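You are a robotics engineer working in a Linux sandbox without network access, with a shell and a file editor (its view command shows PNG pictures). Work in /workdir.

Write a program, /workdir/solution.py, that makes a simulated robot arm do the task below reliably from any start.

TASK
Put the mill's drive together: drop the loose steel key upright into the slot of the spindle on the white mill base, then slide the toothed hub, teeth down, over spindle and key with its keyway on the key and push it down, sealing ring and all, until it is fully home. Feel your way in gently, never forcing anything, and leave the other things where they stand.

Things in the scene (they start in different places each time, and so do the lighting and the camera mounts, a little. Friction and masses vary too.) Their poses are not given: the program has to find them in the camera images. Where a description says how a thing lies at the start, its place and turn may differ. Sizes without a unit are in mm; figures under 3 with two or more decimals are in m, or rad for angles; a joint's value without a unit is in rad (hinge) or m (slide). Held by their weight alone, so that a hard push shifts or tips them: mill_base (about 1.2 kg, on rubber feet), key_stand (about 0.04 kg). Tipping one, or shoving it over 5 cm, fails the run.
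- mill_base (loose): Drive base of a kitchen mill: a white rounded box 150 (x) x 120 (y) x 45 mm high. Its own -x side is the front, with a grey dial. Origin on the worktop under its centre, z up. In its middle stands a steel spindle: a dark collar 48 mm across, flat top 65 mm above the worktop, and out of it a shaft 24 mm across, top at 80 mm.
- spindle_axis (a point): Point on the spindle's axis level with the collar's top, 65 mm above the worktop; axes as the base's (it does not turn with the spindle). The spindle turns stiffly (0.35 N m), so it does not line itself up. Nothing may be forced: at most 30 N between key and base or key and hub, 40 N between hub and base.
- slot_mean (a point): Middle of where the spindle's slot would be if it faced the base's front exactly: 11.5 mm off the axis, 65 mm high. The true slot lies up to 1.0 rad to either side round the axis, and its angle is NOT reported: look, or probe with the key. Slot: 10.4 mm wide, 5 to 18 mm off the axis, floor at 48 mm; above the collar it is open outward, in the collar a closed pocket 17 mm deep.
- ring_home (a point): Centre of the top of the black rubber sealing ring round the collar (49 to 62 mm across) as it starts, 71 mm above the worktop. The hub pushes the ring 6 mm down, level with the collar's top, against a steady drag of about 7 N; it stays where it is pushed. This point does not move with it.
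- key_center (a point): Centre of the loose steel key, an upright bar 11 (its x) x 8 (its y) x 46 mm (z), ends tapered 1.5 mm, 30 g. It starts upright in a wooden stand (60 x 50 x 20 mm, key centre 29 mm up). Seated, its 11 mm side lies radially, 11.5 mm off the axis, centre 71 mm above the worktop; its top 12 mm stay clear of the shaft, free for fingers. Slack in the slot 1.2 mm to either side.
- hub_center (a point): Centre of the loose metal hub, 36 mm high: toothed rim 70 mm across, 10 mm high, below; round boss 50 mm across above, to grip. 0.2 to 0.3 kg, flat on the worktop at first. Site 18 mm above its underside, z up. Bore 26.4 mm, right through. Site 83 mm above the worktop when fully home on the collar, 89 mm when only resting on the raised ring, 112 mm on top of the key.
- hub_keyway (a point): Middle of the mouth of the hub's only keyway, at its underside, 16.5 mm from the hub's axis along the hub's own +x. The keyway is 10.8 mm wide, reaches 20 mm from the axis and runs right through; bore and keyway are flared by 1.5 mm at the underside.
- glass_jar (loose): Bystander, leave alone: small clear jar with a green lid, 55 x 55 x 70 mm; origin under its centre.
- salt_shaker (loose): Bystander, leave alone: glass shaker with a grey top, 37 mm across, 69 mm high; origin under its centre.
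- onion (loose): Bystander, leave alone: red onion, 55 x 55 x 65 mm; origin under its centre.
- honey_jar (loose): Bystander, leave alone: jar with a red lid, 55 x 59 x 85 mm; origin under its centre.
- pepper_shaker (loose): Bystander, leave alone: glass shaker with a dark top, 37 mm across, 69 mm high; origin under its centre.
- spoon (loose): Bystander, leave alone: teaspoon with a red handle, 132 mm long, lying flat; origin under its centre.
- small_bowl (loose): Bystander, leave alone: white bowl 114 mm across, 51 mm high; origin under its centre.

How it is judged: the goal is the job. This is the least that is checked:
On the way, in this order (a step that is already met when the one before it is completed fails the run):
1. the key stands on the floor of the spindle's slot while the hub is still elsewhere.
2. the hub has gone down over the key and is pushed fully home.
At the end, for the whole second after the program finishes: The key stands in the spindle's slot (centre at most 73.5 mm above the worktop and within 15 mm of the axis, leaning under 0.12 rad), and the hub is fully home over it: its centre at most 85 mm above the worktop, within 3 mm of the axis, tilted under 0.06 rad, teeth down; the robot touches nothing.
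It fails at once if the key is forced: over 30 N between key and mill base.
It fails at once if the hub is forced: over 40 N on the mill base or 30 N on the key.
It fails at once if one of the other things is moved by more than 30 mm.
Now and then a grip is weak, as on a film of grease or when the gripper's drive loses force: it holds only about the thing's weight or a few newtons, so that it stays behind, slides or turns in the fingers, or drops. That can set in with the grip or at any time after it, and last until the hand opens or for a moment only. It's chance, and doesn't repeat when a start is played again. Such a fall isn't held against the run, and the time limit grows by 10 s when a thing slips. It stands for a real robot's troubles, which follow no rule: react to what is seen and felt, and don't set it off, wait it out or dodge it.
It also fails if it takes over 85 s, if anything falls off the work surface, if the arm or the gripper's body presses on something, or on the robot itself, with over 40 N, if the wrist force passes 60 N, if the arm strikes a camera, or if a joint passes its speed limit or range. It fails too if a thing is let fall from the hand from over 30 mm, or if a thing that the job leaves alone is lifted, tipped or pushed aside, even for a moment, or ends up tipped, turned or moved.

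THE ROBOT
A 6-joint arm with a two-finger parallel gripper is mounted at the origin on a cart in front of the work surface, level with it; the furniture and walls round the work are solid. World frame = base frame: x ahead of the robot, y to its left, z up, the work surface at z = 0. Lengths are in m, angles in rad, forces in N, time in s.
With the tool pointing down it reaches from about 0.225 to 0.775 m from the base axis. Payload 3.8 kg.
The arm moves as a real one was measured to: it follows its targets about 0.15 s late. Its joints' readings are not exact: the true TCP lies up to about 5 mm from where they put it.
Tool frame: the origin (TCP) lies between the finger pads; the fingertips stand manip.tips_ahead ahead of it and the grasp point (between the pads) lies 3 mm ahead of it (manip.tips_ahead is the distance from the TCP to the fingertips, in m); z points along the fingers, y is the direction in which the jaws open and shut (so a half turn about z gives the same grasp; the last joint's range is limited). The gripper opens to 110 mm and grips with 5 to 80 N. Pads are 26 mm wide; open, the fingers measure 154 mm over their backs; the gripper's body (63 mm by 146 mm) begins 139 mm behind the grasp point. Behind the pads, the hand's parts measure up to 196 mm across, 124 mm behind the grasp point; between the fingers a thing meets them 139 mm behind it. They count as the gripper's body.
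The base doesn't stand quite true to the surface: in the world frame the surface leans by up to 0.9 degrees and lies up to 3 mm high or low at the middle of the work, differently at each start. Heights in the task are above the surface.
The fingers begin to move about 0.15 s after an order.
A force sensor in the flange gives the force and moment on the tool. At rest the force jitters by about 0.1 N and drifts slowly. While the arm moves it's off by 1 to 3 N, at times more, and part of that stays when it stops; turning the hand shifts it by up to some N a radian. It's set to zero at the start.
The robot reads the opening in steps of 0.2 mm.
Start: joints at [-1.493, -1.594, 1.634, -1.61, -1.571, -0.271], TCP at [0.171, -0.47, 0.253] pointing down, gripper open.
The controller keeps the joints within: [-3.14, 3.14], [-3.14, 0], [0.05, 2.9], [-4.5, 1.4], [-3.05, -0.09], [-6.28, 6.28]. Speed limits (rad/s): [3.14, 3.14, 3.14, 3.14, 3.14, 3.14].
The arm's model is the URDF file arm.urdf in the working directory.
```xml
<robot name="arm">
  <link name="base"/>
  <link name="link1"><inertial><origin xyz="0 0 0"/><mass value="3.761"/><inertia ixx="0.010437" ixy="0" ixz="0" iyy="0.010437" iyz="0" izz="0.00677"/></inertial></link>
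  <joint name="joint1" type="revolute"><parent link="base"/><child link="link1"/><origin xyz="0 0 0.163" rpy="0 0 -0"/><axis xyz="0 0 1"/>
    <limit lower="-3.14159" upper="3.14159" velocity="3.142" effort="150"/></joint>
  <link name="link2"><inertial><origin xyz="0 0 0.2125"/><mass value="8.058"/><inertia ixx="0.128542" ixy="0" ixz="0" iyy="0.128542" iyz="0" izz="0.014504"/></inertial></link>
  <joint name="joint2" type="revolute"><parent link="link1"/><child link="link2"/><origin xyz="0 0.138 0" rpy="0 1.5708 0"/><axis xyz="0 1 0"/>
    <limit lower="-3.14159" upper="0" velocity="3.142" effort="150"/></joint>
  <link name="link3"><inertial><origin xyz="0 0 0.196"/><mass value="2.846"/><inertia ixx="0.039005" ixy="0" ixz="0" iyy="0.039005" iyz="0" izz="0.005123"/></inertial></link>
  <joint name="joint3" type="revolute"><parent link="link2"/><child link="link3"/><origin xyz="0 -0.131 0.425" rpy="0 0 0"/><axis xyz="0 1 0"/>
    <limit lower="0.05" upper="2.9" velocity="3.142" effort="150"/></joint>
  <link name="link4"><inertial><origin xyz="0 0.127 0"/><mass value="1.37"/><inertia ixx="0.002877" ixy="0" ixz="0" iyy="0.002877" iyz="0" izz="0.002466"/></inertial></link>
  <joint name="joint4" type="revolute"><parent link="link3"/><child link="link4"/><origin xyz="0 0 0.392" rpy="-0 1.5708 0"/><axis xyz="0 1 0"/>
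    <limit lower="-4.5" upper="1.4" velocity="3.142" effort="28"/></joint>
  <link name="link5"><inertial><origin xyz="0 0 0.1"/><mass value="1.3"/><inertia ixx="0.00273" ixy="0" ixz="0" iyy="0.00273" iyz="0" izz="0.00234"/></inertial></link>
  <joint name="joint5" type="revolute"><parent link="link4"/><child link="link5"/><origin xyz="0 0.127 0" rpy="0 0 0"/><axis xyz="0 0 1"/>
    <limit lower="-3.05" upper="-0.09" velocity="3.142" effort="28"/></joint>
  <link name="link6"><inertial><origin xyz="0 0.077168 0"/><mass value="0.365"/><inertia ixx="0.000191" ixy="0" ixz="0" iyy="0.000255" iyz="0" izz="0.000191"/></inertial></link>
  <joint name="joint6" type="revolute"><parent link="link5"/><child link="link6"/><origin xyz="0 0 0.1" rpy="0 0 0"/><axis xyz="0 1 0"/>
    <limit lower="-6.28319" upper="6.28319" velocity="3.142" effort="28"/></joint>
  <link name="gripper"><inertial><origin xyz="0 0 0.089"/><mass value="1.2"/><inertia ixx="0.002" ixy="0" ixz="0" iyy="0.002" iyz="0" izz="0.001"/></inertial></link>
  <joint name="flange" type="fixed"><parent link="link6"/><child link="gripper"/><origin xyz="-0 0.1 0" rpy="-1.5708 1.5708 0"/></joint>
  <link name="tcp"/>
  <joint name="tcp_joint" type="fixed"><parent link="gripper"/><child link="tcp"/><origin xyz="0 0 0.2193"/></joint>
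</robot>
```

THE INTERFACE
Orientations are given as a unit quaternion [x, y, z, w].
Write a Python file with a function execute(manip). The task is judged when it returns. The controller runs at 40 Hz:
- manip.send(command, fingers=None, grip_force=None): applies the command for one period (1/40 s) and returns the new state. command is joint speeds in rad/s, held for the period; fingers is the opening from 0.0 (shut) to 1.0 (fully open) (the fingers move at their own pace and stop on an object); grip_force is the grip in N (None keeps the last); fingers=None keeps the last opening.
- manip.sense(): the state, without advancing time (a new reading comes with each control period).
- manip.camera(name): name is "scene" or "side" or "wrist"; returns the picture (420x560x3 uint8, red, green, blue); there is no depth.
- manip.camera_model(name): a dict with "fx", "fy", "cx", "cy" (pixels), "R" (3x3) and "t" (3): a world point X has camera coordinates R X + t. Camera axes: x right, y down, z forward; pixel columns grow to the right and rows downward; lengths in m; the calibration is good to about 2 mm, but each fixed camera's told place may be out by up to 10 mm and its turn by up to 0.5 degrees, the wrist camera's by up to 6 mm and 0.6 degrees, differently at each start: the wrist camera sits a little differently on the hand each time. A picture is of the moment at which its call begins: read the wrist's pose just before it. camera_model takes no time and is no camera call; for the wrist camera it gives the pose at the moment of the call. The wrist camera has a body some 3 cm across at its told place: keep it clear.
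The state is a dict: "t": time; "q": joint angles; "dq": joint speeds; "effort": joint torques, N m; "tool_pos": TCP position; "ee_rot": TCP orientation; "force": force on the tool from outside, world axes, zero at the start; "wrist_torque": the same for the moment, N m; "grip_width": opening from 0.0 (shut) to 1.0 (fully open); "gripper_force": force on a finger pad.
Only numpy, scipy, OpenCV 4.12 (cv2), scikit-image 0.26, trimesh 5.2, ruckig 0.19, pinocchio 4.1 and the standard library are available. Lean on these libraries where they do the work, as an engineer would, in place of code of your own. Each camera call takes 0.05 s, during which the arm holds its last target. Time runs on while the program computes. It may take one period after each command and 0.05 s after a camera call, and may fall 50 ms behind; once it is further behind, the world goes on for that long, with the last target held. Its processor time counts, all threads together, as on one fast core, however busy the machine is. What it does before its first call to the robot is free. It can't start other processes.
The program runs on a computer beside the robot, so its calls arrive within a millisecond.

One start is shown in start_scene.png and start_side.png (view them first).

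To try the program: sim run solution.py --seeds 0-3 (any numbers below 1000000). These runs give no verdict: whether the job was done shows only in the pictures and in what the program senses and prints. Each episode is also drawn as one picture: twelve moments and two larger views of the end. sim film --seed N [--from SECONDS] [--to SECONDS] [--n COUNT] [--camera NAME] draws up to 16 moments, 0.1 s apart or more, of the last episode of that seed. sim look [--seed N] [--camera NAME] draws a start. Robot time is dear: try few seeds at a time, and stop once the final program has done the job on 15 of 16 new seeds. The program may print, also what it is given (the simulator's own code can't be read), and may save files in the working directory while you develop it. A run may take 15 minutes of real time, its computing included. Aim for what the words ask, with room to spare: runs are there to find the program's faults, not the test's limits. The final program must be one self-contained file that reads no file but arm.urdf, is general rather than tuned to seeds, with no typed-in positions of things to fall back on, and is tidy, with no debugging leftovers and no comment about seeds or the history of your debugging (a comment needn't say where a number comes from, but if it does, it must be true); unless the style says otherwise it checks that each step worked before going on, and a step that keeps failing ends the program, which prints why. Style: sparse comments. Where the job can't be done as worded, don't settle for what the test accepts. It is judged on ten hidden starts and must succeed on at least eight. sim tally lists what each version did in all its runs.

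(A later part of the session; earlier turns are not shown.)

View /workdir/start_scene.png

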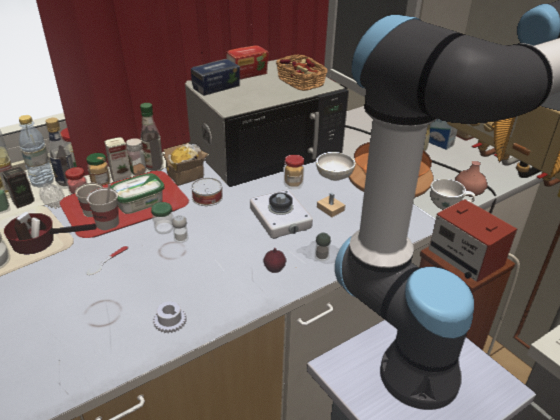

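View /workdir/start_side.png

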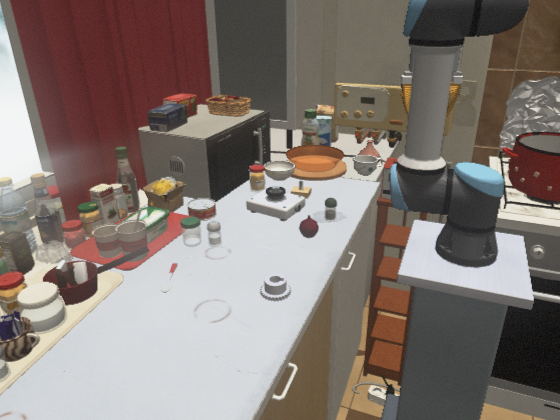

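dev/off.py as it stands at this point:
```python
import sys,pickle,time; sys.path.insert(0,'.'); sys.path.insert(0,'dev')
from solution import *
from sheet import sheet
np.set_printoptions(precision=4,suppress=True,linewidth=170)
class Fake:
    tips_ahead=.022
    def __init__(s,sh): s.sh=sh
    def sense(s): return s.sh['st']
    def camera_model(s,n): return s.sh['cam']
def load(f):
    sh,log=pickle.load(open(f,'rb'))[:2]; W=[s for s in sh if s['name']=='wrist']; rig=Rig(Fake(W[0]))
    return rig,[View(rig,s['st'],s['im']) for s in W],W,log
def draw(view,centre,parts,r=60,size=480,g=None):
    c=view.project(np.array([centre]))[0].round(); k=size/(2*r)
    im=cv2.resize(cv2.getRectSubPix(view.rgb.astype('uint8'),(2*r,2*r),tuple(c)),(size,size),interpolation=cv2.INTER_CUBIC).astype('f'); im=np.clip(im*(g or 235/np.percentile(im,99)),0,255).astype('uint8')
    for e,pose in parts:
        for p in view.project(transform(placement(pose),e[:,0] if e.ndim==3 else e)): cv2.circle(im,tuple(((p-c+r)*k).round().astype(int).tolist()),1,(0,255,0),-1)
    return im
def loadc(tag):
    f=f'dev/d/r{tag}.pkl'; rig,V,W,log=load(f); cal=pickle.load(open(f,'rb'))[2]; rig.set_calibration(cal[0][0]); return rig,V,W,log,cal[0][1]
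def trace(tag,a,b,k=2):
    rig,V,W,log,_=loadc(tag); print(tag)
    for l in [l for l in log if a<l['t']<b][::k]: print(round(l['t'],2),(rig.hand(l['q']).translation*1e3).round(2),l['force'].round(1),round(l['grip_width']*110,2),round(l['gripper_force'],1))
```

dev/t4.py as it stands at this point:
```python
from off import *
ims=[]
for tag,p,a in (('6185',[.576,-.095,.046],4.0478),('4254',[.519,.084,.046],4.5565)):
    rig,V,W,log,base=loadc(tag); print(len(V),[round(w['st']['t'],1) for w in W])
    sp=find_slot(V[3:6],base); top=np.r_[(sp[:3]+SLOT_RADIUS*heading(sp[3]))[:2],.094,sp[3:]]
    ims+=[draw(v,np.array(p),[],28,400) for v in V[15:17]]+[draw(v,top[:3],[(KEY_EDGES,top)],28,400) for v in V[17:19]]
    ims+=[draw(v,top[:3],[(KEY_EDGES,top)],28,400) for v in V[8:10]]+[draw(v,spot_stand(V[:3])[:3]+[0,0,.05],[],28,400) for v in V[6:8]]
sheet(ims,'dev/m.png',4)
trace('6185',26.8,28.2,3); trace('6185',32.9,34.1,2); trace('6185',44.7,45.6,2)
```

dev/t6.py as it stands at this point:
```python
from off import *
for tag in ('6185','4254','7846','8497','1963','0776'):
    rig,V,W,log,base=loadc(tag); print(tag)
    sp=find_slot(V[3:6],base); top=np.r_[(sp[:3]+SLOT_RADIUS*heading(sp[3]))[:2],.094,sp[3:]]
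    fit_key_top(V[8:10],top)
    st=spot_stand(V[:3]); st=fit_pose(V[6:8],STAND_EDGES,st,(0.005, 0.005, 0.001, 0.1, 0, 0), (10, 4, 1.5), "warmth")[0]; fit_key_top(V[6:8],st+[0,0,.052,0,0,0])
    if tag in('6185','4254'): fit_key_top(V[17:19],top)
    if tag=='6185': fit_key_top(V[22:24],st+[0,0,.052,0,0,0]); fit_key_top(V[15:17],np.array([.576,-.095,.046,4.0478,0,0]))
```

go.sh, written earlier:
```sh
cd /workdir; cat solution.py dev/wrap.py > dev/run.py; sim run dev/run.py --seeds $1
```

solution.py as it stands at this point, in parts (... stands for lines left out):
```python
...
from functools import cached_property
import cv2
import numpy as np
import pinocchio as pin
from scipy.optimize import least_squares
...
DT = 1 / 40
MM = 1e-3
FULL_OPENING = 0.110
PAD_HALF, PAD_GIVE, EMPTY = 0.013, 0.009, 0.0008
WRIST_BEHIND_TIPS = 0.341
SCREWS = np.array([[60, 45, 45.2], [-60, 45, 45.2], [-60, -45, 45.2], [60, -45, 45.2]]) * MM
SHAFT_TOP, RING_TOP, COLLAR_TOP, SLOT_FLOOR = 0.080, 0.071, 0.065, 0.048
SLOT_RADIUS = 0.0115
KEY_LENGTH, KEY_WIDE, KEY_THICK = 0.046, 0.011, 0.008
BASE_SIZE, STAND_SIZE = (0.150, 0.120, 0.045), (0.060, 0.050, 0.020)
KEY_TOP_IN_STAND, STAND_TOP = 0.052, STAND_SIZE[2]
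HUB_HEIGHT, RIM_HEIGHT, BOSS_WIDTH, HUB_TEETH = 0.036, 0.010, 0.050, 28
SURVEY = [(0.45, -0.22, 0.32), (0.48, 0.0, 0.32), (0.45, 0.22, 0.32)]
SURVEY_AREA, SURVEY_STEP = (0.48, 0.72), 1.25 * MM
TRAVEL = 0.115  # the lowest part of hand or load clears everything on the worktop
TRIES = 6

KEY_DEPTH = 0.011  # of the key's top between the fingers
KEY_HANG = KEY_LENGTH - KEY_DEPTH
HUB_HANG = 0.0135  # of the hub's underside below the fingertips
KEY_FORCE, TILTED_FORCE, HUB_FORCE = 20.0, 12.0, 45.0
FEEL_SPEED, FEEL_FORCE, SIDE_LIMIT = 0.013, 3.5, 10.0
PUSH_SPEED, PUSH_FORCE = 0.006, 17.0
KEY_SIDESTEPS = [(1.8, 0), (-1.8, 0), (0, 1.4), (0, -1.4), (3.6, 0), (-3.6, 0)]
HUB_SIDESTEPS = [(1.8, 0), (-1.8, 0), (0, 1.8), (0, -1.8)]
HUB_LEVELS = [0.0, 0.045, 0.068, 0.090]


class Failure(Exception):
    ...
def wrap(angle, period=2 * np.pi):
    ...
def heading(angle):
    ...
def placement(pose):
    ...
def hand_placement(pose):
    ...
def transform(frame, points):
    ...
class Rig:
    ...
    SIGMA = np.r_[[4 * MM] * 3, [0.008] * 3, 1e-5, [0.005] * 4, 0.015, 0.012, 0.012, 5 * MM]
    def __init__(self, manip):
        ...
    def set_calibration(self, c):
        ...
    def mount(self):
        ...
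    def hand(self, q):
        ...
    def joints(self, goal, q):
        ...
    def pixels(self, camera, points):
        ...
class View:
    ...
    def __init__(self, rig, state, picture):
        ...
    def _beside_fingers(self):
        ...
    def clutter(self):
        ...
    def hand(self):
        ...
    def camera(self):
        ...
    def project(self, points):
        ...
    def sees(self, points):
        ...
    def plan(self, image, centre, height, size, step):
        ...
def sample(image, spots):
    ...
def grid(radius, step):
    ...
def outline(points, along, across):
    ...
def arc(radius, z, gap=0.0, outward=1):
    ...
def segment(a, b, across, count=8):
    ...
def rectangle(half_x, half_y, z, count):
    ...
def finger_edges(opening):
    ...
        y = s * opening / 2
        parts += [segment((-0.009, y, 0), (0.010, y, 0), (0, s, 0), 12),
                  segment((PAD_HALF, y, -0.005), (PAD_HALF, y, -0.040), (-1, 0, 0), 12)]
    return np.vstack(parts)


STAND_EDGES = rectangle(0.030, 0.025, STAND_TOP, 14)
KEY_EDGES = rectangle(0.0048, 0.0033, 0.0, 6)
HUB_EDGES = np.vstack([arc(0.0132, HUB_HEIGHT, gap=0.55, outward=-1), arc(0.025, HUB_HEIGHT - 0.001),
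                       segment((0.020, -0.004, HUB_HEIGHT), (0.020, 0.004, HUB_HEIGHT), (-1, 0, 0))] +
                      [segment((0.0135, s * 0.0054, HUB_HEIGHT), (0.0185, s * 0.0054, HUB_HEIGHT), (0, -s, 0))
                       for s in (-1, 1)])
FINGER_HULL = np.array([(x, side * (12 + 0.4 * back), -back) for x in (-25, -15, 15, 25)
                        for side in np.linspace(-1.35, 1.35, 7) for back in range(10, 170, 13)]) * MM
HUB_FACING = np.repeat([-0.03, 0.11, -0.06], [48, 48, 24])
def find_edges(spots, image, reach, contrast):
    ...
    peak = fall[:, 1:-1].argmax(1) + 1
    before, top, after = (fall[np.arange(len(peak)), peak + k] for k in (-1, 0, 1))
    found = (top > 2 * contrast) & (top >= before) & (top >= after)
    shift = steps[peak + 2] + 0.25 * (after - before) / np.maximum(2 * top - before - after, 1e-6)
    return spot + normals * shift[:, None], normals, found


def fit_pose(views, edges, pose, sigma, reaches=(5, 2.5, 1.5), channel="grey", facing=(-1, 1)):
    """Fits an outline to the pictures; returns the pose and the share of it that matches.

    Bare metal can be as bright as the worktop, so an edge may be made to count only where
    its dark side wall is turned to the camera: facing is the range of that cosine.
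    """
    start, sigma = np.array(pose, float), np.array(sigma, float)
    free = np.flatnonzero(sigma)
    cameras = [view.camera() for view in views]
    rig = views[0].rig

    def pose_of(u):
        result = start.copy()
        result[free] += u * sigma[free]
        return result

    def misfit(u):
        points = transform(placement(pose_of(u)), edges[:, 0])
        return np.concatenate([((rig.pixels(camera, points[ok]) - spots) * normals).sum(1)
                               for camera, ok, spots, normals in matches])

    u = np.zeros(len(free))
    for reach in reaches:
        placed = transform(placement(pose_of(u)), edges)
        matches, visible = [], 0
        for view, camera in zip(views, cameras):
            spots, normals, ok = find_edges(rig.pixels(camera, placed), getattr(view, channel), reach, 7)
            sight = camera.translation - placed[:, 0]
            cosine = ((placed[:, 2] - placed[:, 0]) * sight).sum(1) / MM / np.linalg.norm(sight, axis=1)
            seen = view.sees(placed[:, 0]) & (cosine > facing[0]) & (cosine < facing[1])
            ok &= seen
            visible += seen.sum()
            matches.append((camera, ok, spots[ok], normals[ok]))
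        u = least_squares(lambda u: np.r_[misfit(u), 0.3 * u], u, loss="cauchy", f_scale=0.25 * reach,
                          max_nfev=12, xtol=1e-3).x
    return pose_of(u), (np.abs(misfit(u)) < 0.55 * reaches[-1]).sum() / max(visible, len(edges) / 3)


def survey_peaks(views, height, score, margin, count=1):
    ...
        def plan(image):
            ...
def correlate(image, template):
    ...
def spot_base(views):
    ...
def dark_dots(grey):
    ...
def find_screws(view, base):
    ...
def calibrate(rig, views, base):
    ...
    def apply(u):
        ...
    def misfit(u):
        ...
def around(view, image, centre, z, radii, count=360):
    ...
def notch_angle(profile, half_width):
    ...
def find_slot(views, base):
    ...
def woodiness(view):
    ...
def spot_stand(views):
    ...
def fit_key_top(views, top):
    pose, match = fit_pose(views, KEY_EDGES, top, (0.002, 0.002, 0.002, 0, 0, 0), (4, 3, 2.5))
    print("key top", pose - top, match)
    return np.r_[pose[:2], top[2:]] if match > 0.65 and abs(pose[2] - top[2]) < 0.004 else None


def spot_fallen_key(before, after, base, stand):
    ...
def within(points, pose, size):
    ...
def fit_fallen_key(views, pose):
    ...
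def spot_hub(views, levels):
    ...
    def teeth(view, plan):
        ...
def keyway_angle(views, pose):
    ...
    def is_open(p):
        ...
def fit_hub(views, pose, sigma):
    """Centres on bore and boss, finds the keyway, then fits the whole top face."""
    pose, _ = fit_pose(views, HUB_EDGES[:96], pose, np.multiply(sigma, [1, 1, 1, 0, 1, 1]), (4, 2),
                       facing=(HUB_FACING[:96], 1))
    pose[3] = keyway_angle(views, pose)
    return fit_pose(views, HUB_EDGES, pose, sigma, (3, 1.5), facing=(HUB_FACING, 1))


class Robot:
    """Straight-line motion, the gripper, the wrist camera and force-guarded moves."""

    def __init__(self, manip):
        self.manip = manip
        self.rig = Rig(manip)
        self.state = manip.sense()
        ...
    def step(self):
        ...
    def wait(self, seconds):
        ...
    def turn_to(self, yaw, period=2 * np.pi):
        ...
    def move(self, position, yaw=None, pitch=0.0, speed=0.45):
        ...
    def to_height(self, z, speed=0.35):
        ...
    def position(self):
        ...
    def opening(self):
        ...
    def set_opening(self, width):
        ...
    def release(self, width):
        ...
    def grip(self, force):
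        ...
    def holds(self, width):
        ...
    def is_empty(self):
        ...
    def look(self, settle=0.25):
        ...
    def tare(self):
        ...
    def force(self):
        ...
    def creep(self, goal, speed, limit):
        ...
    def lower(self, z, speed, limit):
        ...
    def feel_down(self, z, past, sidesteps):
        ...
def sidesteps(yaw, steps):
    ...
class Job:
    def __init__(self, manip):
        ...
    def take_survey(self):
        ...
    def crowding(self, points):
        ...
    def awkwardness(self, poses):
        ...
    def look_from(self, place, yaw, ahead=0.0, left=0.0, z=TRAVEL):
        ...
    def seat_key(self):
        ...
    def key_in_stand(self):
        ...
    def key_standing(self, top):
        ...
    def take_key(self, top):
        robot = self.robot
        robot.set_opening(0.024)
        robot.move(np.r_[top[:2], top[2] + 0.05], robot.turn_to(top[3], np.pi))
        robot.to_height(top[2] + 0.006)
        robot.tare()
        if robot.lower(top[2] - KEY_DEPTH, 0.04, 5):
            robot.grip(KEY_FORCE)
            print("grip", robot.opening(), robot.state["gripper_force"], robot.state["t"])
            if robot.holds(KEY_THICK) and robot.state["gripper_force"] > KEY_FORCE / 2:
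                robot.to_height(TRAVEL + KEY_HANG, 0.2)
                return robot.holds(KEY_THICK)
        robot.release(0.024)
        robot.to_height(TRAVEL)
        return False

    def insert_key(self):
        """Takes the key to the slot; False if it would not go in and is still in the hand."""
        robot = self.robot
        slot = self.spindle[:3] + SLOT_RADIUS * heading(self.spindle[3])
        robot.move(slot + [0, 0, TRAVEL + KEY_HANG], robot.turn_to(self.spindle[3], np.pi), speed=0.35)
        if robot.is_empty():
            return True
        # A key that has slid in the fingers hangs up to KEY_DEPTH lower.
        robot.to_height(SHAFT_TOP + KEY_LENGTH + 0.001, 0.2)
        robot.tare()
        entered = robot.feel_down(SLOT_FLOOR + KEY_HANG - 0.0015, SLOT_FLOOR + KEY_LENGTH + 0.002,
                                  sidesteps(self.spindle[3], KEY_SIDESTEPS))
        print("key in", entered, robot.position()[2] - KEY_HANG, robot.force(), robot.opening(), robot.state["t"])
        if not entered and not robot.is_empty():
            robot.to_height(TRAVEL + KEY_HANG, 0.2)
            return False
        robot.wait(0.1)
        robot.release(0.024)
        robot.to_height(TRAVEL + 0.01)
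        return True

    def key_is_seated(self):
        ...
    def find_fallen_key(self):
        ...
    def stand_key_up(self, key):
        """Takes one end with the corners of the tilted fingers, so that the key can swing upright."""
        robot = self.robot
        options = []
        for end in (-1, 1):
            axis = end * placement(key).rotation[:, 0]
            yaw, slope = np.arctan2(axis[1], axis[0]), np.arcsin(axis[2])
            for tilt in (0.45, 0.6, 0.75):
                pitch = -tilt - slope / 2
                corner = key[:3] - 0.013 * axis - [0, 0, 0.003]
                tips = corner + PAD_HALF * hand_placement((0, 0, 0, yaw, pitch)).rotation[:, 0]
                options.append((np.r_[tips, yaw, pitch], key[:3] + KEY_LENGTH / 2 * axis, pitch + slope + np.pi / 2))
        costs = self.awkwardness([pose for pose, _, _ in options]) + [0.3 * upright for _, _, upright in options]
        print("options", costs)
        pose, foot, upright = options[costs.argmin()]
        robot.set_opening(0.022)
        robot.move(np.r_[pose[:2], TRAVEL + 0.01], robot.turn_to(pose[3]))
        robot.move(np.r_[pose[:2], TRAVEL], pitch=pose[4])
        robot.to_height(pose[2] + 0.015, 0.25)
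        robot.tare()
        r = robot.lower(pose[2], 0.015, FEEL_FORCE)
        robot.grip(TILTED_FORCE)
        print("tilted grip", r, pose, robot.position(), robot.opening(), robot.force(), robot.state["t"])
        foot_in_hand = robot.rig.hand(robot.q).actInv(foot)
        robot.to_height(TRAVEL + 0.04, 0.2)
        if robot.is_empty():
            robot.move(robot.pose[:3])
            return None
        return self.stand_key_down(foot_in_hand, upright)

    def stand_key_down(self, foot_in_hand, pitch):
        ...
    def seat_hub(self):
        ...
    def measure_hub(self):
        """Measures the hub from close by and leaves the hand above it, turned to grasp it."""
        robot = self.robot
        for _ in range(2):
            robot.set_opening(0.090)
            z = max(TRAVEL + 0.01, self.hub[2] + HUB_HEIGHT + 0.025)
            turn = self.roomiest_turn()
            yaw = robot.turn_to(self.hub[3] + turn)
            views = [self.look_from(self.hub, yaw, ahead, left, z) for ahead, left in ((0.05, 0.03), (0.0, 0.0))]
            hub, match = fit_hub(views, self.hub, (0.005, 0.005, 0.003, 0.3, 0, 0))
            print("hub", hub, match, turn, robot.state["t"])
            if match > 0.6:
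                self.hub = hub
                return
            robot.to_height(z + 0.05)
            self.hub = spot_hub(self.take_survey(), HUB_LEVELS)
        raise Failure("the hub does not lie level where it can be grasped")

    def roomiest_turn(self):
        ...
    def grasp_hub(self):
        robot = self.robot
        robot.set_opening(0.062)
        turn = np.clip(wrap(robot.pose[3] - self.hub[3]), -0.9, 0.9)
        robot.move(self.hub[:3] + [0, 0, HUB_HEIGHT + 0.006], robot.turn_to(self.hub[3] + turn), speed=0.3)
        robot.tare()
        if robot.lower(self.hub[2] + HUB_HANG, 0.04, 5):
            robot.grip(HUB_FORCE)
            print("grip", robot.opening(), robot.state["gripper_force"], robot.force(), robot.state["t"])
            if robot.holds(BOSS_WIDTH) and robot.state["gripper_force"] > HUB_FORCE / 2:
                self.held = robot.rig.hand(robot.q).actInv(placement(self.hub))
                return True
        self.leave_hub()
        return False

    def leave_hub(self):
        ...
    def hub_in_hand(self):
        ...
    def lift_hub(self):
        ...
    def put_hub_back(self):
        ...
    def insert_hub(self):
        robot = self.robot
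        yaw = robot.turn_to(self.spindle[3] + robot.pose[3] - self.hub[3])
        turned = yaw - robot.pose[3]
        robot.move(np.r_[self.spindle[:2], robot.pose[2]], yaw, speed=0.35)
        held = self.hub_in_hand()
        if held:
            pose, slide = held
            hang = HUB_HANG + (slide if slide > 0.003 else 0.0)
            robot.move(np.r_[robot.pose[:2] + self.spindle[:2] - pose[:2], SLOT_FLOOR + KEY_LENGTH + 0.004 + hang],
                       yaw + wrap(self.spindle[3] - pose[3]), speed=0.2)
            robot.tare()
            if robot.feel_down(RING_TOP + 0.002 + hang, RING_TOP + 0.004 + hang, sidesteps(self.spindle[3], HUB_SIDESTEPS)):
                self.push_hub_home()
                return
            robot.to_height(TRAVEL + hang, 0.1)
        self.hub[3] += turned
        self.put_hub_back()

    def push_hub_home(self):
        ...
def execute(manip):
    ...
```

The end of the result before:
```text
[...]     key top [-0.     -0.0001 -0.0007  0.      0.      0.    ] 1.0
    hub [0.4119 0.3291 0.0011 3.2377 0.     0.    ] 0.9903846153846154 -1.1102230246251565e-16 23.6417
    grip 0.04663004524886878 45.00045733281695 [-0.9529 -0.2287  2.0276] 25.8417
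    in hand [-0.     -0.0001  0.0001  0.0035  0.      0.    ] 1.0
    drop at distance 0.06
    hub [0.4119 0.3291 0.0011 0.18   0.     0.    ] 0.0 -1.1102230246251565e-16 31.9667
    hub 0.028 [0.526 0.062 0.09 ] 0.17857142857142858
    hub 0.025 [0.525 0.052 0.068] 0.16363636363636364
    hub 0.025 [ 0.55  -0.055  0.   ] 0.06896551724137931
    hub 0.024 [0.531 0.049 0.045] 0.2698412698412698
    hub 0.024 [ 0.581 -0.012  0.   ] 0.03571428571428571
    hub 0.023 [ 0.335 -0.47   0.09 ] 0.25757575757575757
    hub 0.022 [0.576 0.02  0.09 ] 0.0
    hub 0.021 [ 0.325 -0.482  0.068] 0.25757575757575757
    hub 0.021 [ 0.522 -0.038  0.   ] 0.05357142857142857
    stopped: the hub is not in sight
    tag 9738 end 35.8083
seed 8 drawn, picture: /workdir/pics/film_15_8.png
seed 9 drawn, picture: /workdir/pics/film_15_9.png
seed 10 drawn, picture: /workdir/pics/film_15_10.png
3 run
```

```bash
cd /workdir; cat > dev/t4.py <<'E'
from off import *
ims=[]
for tag,p in (('8116',[.548,-.105,.02]),('2167',[.508,-.163,.02]),('9738',[.526,.055,.07])):
    rig,V,W,log,base=loadc(tag); print(len(V))
    ims+=[draw(v,np.array(p),[],r,400) for v,r in zip([V[16],V[17],V[18],V[-1] if len(V)>20 else V[13]],(60,60,60,100))]
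sheet(ims,'dev/m.png',4)
trace('8116',38.9,40.8,2)
E
python3 dev/t4.py
```

View /workdir/dev/m.png

```text
31
31
19
8116
38.91 [ 548.6  -105.31  106.75] [7.8 1.4 1.1] 63.43 0.0
38.96 [ 548.6  -105.3    98.53] [7.9 2.2 2.1] 62.54 0.0
39.01 [ 548.56 -105.27   89.39] [7.3 1.4 0.6] 62.1 0.0
39.06 [ 548.49 -105.3    79.92] [7.6 2.6 0.8] 62.1 0.0
39.11 [ 548.38 -105.24   70.63] [ 8.3  2.5 -0.2] 62.1 0.0
39.16 [ 548.27 -105.23   62.12] [ 7.6  2.9 -0.6] 62.1 0.0
39.21 [ 548.12 -105.17   54.77] [ 7.   2.1 -1. ] 62.1 0.0
39.26 [ 547.97 -105.15   49.11] [ 7.5  2.  -1. ] 62.1 0.0
39.31 [ 547.89 -105.09   45.42] [ 7.7  1.9 -0.9] 62.1 0.0
39.36 [ 547.95 -105.11   43.37] [ 7.6  2.2 -0.2] 62.1 0.0
39.41 [ 547.98 -105.14   42.28] [7.5 2.  0.2] 62.1 0.0
39.46 [ 548.01 -105.14   41.74] [ 7.9  2.1 -0.2] 62.1 0.0
39.51 [ 548.06 -105.16   41.5 ] [7.8 2.3 0.1] 62.1 0.0
39.56 [ 548.08 -105.16   41.39] [7.6 2.1 0. ] 62.1 0.0
39.61 [ 548.13 -105.2    41.19] [7.7 2.2 0.6] 62.1 0.0
39.66 [ 548.2  -105.21   40.41] [7.4 1.9 0.6] 62.1 0.0
39.71 [ 548.2 -105.2   39.1] [7.5 2.4 0.6] 62.1 0.0
39.76 [ 548.18 -105.2    37.42] [7.4 2.1 0.9] 62.1 0.3
39.81 [ 548.42 -105.31   35.95] [ 1.8  4.4 21.1] 62.1 10.4
39.86 [ 548.58 -105.39   35.67] [ 1.3  5.3 25. ] 62.1 12.8
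39.91 [ 548.69 -105.41   36.36] [ 3.8  3.9 14.3] 62.1 7.2
39.96 [ 548.6  -105.4    36.71] [7.  2.  7.8] 62.76 3.9
40.01 [ 548.6  -105.43   36.87] [8.  1.7 5.1] 63.65 2.5
40.06 [ 548.54 -105.43   36.93] [8.4 1.7 4.4] 63.87 2.2
40.11 [ 548.54 -105.4    36.94] [8.5 2.  4.1] 63.87 2.0
40.16 [ 548.51 -105.39   36.95] [8.5 2.  3.8] 63.87 2.0
40.21 [ 548.45 -105.38   37.02] [8.7 1.6 3.4] 63.87 1.7
40.26 [ 548.28 -105.25   37.59] [ 8.2  1.7 -0.5] 64.09 0.1
40.31 [ 547.93 -105.1    39.41] [ 7.9  2.6 -1.6] 64.09 0.0
40.36 [ 547.85 -105.06   43.34] [ 7.5  2.7 -2.1] 64.09 0.0
40.41 [ 547.86 -105.05   49.27] [ 7.5  2.7 -2.5] 64.09 0.0
40.46 [ 547.95 -105.1    57.09] [ 7.3  2.4 -1.4] 64.09 0.0
40.51 [ 548.07 -105.17   66.3 ] [ 7.7  1.8 -0.3] 64.09 0.0
40.56 [ 548.21 -105.23   76.37] [ 7.4  1.6 -1.3] 64.09 0.0
40.61 [ 548.35 -105.3    86.72] [ 7.7  1.3 -0.5] 64.09 0.0
40.66 [ 548.46 -105.35   96.72] [8.4 2.1 0.6] 64.09 0.0
40.71 [ 548.52 -105.37  105.69] [ 8.   2.6 -0.1] 64.09 0.0
40.76 [ 548.56 -105.36  113.08] [8.5 3.2 0.3] 64.09 0.0
```

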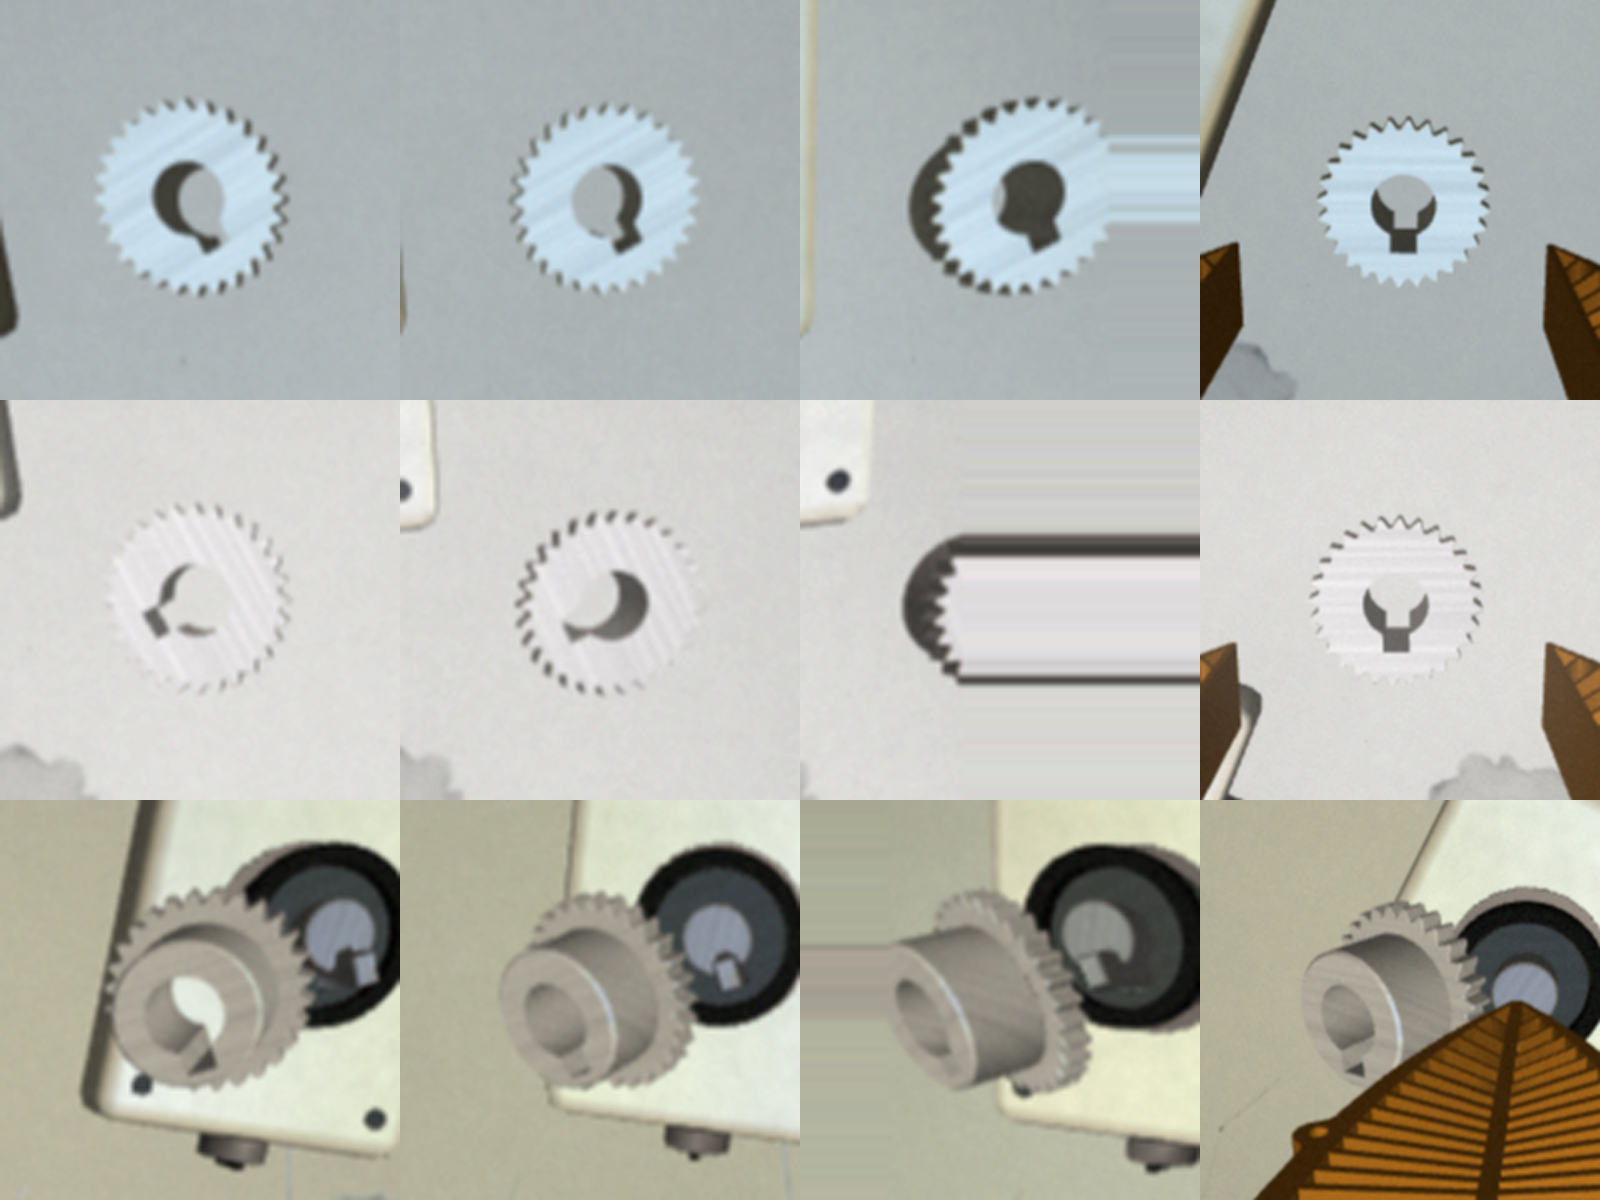

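```bash
cd /workdir; python3 - <<'E'
s=open('solution.py').read()
def rep(a,b,n=1):
    global s
    assert s.count(a)>=1,a
    s=s.replace(a,b)
rep("rectangle(0.0048, 0.0033, 0.0, 6)","rectangle(0.0046, 0.0031, 0.0, 6)")
rep('''        u = least_squares(lambda u: np.r_[misfit(u), 0.3 * u], u, loss="cauchy", f_scale=0.25 * reach,
                          max_nfev=12, xtol=1e-3).x''','''        u = least_squares(lambda u: np.r_[soften(misfit(u), 0.25 * reach), 0.4 * u], u, max_nfev=12, xtol=1e-3).x''')
rep('''def fit_pose(''','''def soften(errors, scale):
    """Cauchy loss in the form of residuals, so that priors can stay quadratic beside it."""
    return np.sign(errors) * scale * np.sqrt(np.log1p((errors / scale) ** 2))


def fit_pose(''')
rep('''    pose, match = fit_pose(views, KEY_EDGES, top, (0.002, 0.002, 0.002, 0, 0, 0), (4, 3, 2.5))
''','''    """The pose of the key's top face if it is near the given one and as high, else None."""
    shifts = np.array([(x, y, 0) for x in range(-5, 6) for y in range(-5, 6)]) * MM
    edges = transform(placement(top), KEY_EDGES) + shifts[:, None, None]
    inner, outer = 2 * edges[:, :, 0] - edges[:, :, 2], (edges[:, :, 0] + edges[:, :, 2]) / 2
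    contrast = sum(np.clip(sample(view.grey, view.project(inner)) - sample(view.grey, view.project(outer)), -20, 20)
                   for view in views)
    guess = top + np.r_[shifts[contrast.sum(1).argmax()], 0, 0, 0]
    pose, match = fit_pose(views, KEY_EDGES, guess, (0.002, 0.002, 0.002, 0, 0, 0), (2.5, 2.2))
''')
rep("KEY_DEPTH, 0.04, 5)","KEY_DEPTH, GRASP_SPEED, 5)")
rep("HUB_HANG, 0.04, 5)","HUB_HANG, GRASP_SPEED, 5)")
rep("PUSH_SPEED, PUSH_FORCE = 0.006, 17.0","GRASP_SPEED, PUSH_SPEED, PUSH_FORCE = 0.025, 0.006, 17.0")
rep('''            if match > 0.6:
                self.hub = hub
''','''            if match > 0.6:
                if not shows_boss(views, hub):
                    raise Failure("the hub lies upside down, and this program cannot turn it over")
                self.hub = hub
''')
rep('''class Robot:''','''def shows_boss(views, pose):
    _, match = fit_pose(views, HUB_EDGES[48:96], pose, (0.0002, 0.0002, 0, 0, 0, 0), (2.5,), facing=(0.11, 1))
    print("boss", match)
    return match > 0.3


class Robot:''')
rep('''        self.hub[3] += turned
        self.put_hub_back()
''','''        if robot.is_empty():
            self.leave_hub()
            self.hub = self.spindle + [0, 0, RING_TOP, 0, 0, 0]
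        else:
            self.hub[3] += turned
            self.put_hub_back()
''')
open('solution.py','w').write(s)
E
python3 dev/t6.py | grep -v stand; cat > dev/t7.py <<'E'
from off import *
rig,V,W,log,base=loadc('8116')
for vs,p in ((V[10:12],[.3718,-.3601,0,2.58,0,0]),(V[-2:],[.55,-.106,0,3.66,0,0])):
    h,m=fit_hub(vs,np.array(p),(0.005, 0.005, 0.003, 0.3, 0, 0)); print(h,m,shows_boss(vs,h))
rig,V,W,log,base=loadc('2167')
for vs,p in ((V[10:12],[.4023,-.2467,0,2.58,0,0]),(V[-2:],[.51,-.1645,0,3.66,0,0])):
    h,m=fit_hub(vs,np.array(p),(0.005, 0.005, 0.003, 0.3, 0, 0)); print(h,m,shows_boss(vs,h))
E
python3 dev/t7.py
```

```text
6185
key top [ 0.0048 -0.005   0.0001  0.      0.      0.    ] 0.2708333333333333
key top [-0.0002  0.0001 -0.0013  0.      0.      0.    ] 1.0
key top [-0.0001 -0.0002  0.0002  0.      0.      0.    ] 1.0
key top [-0.001  -0.0039 -0.0001  0.      0.      0.    ] 0.14583333333333334
key top [ 0.0025  0.0031 -0.0023  0.      0.      0.    ] 1.0
4254
key top [-0.0023 -0.0059 -0.      0.      0.      0.    ] 0.25
key top [-0.0001  0.0001 -0.0009  0.      0.      0.    ] 1.0
key top [-0.0001  0.0001 -0.0008  0.      0.      0.    ] 1.0
7846
key top [ 0.0002  0.0001 -0.0007  0.      0.      0.    ] 1.0
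key top [-0.0001  0.0002 -0.0011  0.      0.      0.    ] 0.9375
8497
key top [ 0.0002 -0.     -0.0001  0.      0.      0.    ] 1.0
key top [-0.      0.0001 -0.0011  0.      0.      0.    ] 1.0
1963
key top [ 0.0003  0.0002 -0.0003  0.      0.      0.    ] 1.0
key top [ 0.      0.0001 -0.0017  0.      0.      0.    ] 1.0
0776
key top [ 0.0002  0.0004 -0.0003  0.      0.      0.    ] 1.0
key top [ 0.0001  0.0001 -0.0017  0.      0.      0.    ] 1.0
boss 0.75
[ 0.3718 -0.3601 -0.0006  2.5796  0.      0.    ] 1.0 True
boss 0.0
[ 0.55   -0.1059 -0.0007  3.6576  0.      0.    ] 0.8932038834951457 False
boss 0.75
[ 0.4022 -0.2466 -0.0011  2.8876  0.      0.    ] 0.9905660377358491 True
boss 0.0
[ 0.5099 -0.1644 -0.0004  2.0798  0.      0.    ] 0.8761904761904762 False
```

```bash
cd /workdir; bash dev/go.sh 11-20 > dev/o1.txt; grep -vE "^    (cal|stand \[np|spindle|boss|hub 0)|drawn" dev/o1.txt | sed 's/peaks (forces.*limit)//' | cut -c1-130
```

```text
seed 11: ran (36.03 s, 0.21 s of it while the program computed)
  : {'wrist_N': 18.52, 'joint_speed': 0.82}
  printed:
    stand [0.4646 0.2395 0.0003 2.8088 0.     0.    ] 1.0
    key top [-0.0001  0.0003 -0.0003  0.      0.      0.    ] 1.0
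    grip 0.005303891402714932 20.000035311095417 11.5083
    key in True 0.0515541901972473 [-0.1176 -0.6323  4.4906] 0.002209954751131222 17.2083
    key top [ 0.0008 -0.0001 -0.0002  0.      0.      0.    ] 1.0
    hub [ 0.434  -0.165  -0.001   3.0921  0.      0.    ] 0.979381443298969 -0.6000000000000001 22.3083
    grip 0.045304072398190044 45.0002098445475 [-0.6226  0.3758  1.5556] 24.9333
    in hand [ 0.0002 -0.0001  0.0007 -0.0004  0.      0.    ] 1.0
    in hand [ 0.0002 -0.0001  0.0006 -0.      0.      0.    ] 1.0
    home False 0.06455960517770735 [-7.5479  0.2674 18.5118] 32.0083
    hub [0.5134 0.0964 0.065  2.9638 0.     0.    ] 0.9809523809523809 -0.0 34.6833
    done: the key is seated and the hub is home
    tag 5698 end 34.7333
seed 12: ran (37.03 s, 0.16 s of it while the program computed)
  : {'wrist_N': 18.29, 'joint_speed': 0.71}
  printed:
    stand [ 0.6066 -0.2065 -0.0001  3.0652  0.      0.    ] 1.0
    key top [-0.0001  0.0001 -0.0001  0.      0.      0.    ] 1.0
    grip 0.005303891402714932 20.000052857212722 11.8583
    key in True 0.048322313914092 [-0.3326  0.1128  6.927 ] 0.005303891402714932 17.9583
    key top [ 0.0002  0.0002 -0.0007  0.      0.      0.    ] 1.0
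    hub [0.4975 0.3148 0.0006 3.0691 0.     0.    ] 1.0 0.44999999999999984 23.1583
    grip 0.04663004524886878 45.00020213799871 [-0.7021 -0.052   1.4848] 25.7833
    in hand [ 0.0001 -0.      0.0005 -0.0008  0.      0.    ] 1.0
    in hand [ 0.0001  0.0001  0.0006 -0.0028  0.      0.    ] 1.0
    home False 0.06493934538756199 [-6.1498  1.0656 18.2479] 33.1083
    hub [ 0.5085 -0.0238  0.0654  3.8757  0.      0.    ] 1.0 -0.0 35.6833
    done: the key is seated and the hub is home
    tag 6008 end 35.7333
seed 13: ran (51.08 s, 0.38 s of it while the program computed)
  : {'wrist_N': 17.07, 'joint_speed': 0.72}
  printed:
    stand [ 0.39   -0.2082  0.0003  2.8253  0.      0.    ] 1.0
    key top [-0.0001  0.0001 -0.0008  0.      0.      0.    ] 1.0
    grip 0.005303891402714932 20.000045844353735 11.8667
    key in True 0.04857011501086633 [-0.8106 -0.0425  3.5666] 0.005303891402714932 17.9417
    key top [ 0.     -0.0002 -0.0009  0.      0.      0.    ] 1.0
    hub [0.4902 0.318  0.0011 3.4459 0.     0.    ] 1.0 -1.1102230246251565e-16 24.2917
    grip 0.04663004524886878 45.000113182636596 [-0.7862  0.0001  0.9462] 26.9167
    hub [0.4917 0.3161 0.0073 3.4383 0.     0.    ] 0.1509433962264151 -1.1102230246251565e-16 30.4667
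    hub [0.4802 0.334  0.001  3.5096 0.     0.    ] 1.0 0.7499999999999999 36.9417
    grip 0.045304072398190044 45.000272569886874 [-0.4613 -0.6597  1.2218] 39.5667
    in hand [ 0.0001  0.     -0.     -0.0023  0.      0.    ] 1.0
    in hand [ 0.0001 -0.0001  0.0001 -0.0048  0.      0.    ] 1.0
    home False 0.06525179278593288 [-5.8648  1.8444 17.6445] 46.9167
    hub [ 0.4879 -0.0318  0.0656  2.2733  0.      0.    ] 1.0 -0.0 49.6667
    done: the key is seated and the hub is home
    tag 8299 end 49.7167
seed 14: ran (36.38 s, 0.17 s of it while the program computed)
  : {'wrist_N': 17.28, 'joint_speed': 0.78}
  printed:
    stand [0.3999 0.1604 0.0002 0.1649 0.     0.    ] 1.0
    key top [-0.      0.0001 -0.0016  0.      0.      0.    ] 1.0
    grip 0.005303891402714932 20.000020056031644 11.875
    key in True 0.048567019167660666 [ 0.3151 -0.2152  5.081 ] 0.005303891402714932 18.1
    key top [-0.      0.0002 -0.0003  0.      0.      0.    ] 1.0
    hub [ 0.5282 -0.1505  0.      3.096   0.      0.    ] 0.9428571428571428 -1.1102230246251565e-16 23.2
    grip 0.04663004524886878 45.00002987362677 [-1.2665  0.0643  1.4397] 25.825
    in hand [ 0.0001 -0.0001  0.0001  0.0024  0.      0.    ] 1.0
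    in hand [0.0002 0.     0.0002 0.0019 0.     0.    ] 1.0
    home False 0.06515893707407096 [-7.0528  1.2024 18.2265] 32.575
    hub [0.6144 0.0303 0.0652 3.5712 0.     0.    ] 0.9809523809523809 -0.0 35.025
    done: the key is seated and the hub is home
    tag 1804 end 35.075
seed 15: ran (38.48 s, 0.16 s of it while the program computed)
  : {'wrist_N': 17.53, 'joint_speed': 0.75}
  printed:
    stand [0.5404 0.3083 0.0017 3.0227 0.     0.    ] 1.0
    key top [-0.      0.0001 -0.0014  0.      0.      0.    ] 1.0
    grip 0.005303891402714932 20.000091805122793 12.1583
    key in True 0.04742738178580867 [-0.1494 -0.1351  1.7607] 0.005303891402714932 18.8583
    key top [ 0.0002 -0.0001 -0.0009  0.      0.      0.    ] 1.0
    hub [ 0.4081 -0.1921 -0.0013  3.2466  0.      0.    ] 1.0 -1.1102230246251565e-16 24.9833
    grip 0.045304072398190044 45.00087276358727 [-0.2244  0.4982  1.7915] 27.6083
    in hand [0.0005 0.     0.0013 0.0025 0.     0.    ] 1.0
    in hand [ 0.0004 -0.0004  0.0013  0.001   0.      0.    ] 1.0
    home False 0.06413322328245 [-7.2093  2.0943 17.6822] 34.6583
    hub [ 0.5873 -0.0304  0.0648  2.4155  0.      0.    ] 1.0 -0.0 37.1333
    done: the key is seated and the hub is home
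    tag 4398 end 37.1833
seed 16: ran (37.98 s, 0.15 s of it while the program computed)
  : {'wrist_N': 17.88, 'joint_speed': 0.7}
  printed:
    stand [ 0.4062 -0.1824 -0.0005  0.3516  0.      0.    ] 1.0
    key top [-0.0001  0.0001 -0.0013  0.      0.      0.    ] 1.0
    grip 0.005303891402714932 20.00006300630048 11.9
    key in True 0.04807048714294365 [ 0.2081 -0.36    7.5459] 0.005303891402714932 18.325
    key top [-0.     -0.0002 -0.0012  0.      0.      0.    ] 1.0
    hub [0.5359 0.2728 0.0006 3.5357 0.     0.    ] 0.9904761904761905 -0.15000000000000002 24.525
    grip 0.04663004524886878 45.00003579805934 [ 0.0822 -0.1115  1.1229] 27.15
    in hand [ 0.     -0.     -0.0001  0.0021  0.      0.    ] 1.0
    in hand [-0.     -0.     -0.0001  0.      0.      0.    ] 1.0
    home False 0.06522625783847326 [-6.5058  1.1373 18.2207] 34.175
    hub [0.5995 0.0111 0.0657 2.3991 0.     0.    ] 1.0 -0.0 36.625
    done: the key is seated and the hub is home
    tag 6680 end 36.675
seed 17: ran (37.18 s, 0.16 s of it while the program computed)
  : {'wrist_N': 17.75, 'joint_speed': 0.8}
  printed:
    stand [0.5237 0.2365 0.0004 3.0376 0.     0.    ] 1.0
    key top [-0.0002  0.0002 -0.0006  0.      0.      0.    ] 1.0
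    grip 0.005303891402714932 20.000015404075384 11.9333
    key in True 0.04833280261200261 [-0.565   0.1544  6.4927] 0.005303891402714932 18.2083
    key top [ 0.0001  0.0001 -0.0003  0.      0.      0.    ] 1.0
    hub [ 0.4549 -0.2229 -0.0006  3.2557  0.      0.    ] 1.0 -1.1102230246251565e-16 23.6333
    grip 0.04663004524886878 45.00020239444403 [-0.6444  0.3615  1.3531] 26.2583
    in hand [0.0002 0.     0.0005 0.0054 0.     0.    ] 1.0
    in hand [0.0002 0.     0.0006 0.0045 0.     0.    ] 1.0
    home False 0.06486148448729114 [-6.2628  0.5214 18.1372] 33.3833
    hub [0.6166 0.0038 0.0651 3.2957 0.     0.    ] 1.0 -0.0 35.8333
    done: the key is seated and the hub is home
    tag 3686 end 35.8833
seed 18: ran (37.54 s, 0.19 s of it while the program computed)
  : {'wrist_N': 16.76, 'joint_speed': 0.82}
  printed:
    stand [0.4198 0.2443 0.0009 0.1067 0.     0.    ] 1.0
    key top [-0.0001  0.     -0.0011  0.      0.      0.    ] 1.0
    grip 0.005303891402714932 20.000098147429526 11.8667
    key in True 0.04822532715837276 [-0.2832  0.2367  3.5946] 0.005303891402714932 18.1667
    key top [-0.     -0.     -0.0002  0.      0.      0.    ] 1.0
    hub [ 0.4267 -0.2712 -0.0007  3.5897  0.      0.    ] 1.0 -1.1102230246251565e-16 23.8417
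    grip 0.04663004524886878 45.00017925944121 [-0.9725  0.6686  1.8075] 26.4667
    in hand [ 0.0002  0.0001  0.0002 -0.001   0.      0.    ] 1.0
    in hand [ 0.0003 -0.      0.0002 -0.0017  0.      0.    ] 1.0
    home False 0.06516954261578653 [-7.9459  1.1779 17.6268] 33.7417
    hub [0.5684 0.0325 0.065  3.3163 0.     0.    ] 1.0 -0.0 36.1917
    done: the key is seated and the hub is home
    tag 0557 end 36.2417
seed 19: ran (37.98 s, 0.21 s of it while the program computed)
  : {'wrist_N': 18.72, 'joint_speed': 0.74}
  printed:
    stand [ 0.5221  0.296   0.0016 -0.0284  0.      0.    ] 1.0
    key top [-0.0001  0.     -0.0007  0.      0.      0.    ] 1.0
    grip 0.005303891402714932 20.000042812898755 12.3333
    key in True 0.048308648869907045 [-0.1024 -0.0452  5.7939] 0.005303891402714932 19.0333
    key top [ 0.0001 -0.0001 -0.0003  0.      0.      0.    ] 1.0
    hub [ 0.5307 -0.2324 -0.0012  3.2453  0.      0.    ] 0.9904761904761905 -1.1102230246251565e-16 24.7833
    grip 0.04663004524886878 45.000425211655966 [-0.4427  0.4131  1.5197] 27.4083
    in hand [0.0004 0.     0.0012 0.0025 0.     0.    ] 1.0
    in hand [ 0.0004 -0.0001  0.0012  0.0021  0.      0.    ] 1.0
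    home False 0.06446778891673603 [-7.9321  2.2688 18.3956] 34.1833
    hub [ 0.5542 -0.0516  0.0648  2.8542  0.      0.    ] 1.0 -0.0 36.6333
    done: the key is seated and the hub is home
    tag 7464 end 36.6833
seed 20: ran (37.53 s, 0.33 s of it while the program computed)
  : {'wrist_N': 17.03, 'joint_speed': 0.73}
  printed:
    stand [0.5118 0.2623 0.0002 0.3814 0.     0.    ] 0.9910714285714286
    key top [-0.0001 -0.0002 -0.0005  0.      0.      0.    ] 1.0
    grip 0.005303891402714932 20.000095409341156 12.3833
    key in True 0.048261356143551176 [-0.2414  0.5068  4.4157] 0.005303891402714932 18.8583
    key top [ 0.0001  0.     -0.0004  0.      0.      0.    ] 0.9583333333333334
    hub [ 0.4369 -0.1743  0.0006  2.7959  0.      0.    ] 0.9038461538461539 -0.15000000000000002 24.6583
    grip 0.04663004524886878 44.99995784488647 [-0.7277  0.5224  1.7829] 27.2833
    in hand [ 0.     -0.     -0.0002  0.0346  0.      0.    ] 0.8867924528301887
    in hand [ 0.0001 -0.0001 -0.      0.0055  0.      0.    ] 0.9444444444444444
    home False 0.06566415910251266 [-5.248   1.922  17.3303] 33.7333
    hub [ 0.4475 -0.033   0.0656  2.1659  0.      0.    ] 0.9714285714285714 -0.0 36.1833
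    done: the key is seated and the hub is home
    tag 1951 end 36.2333
10 run
```

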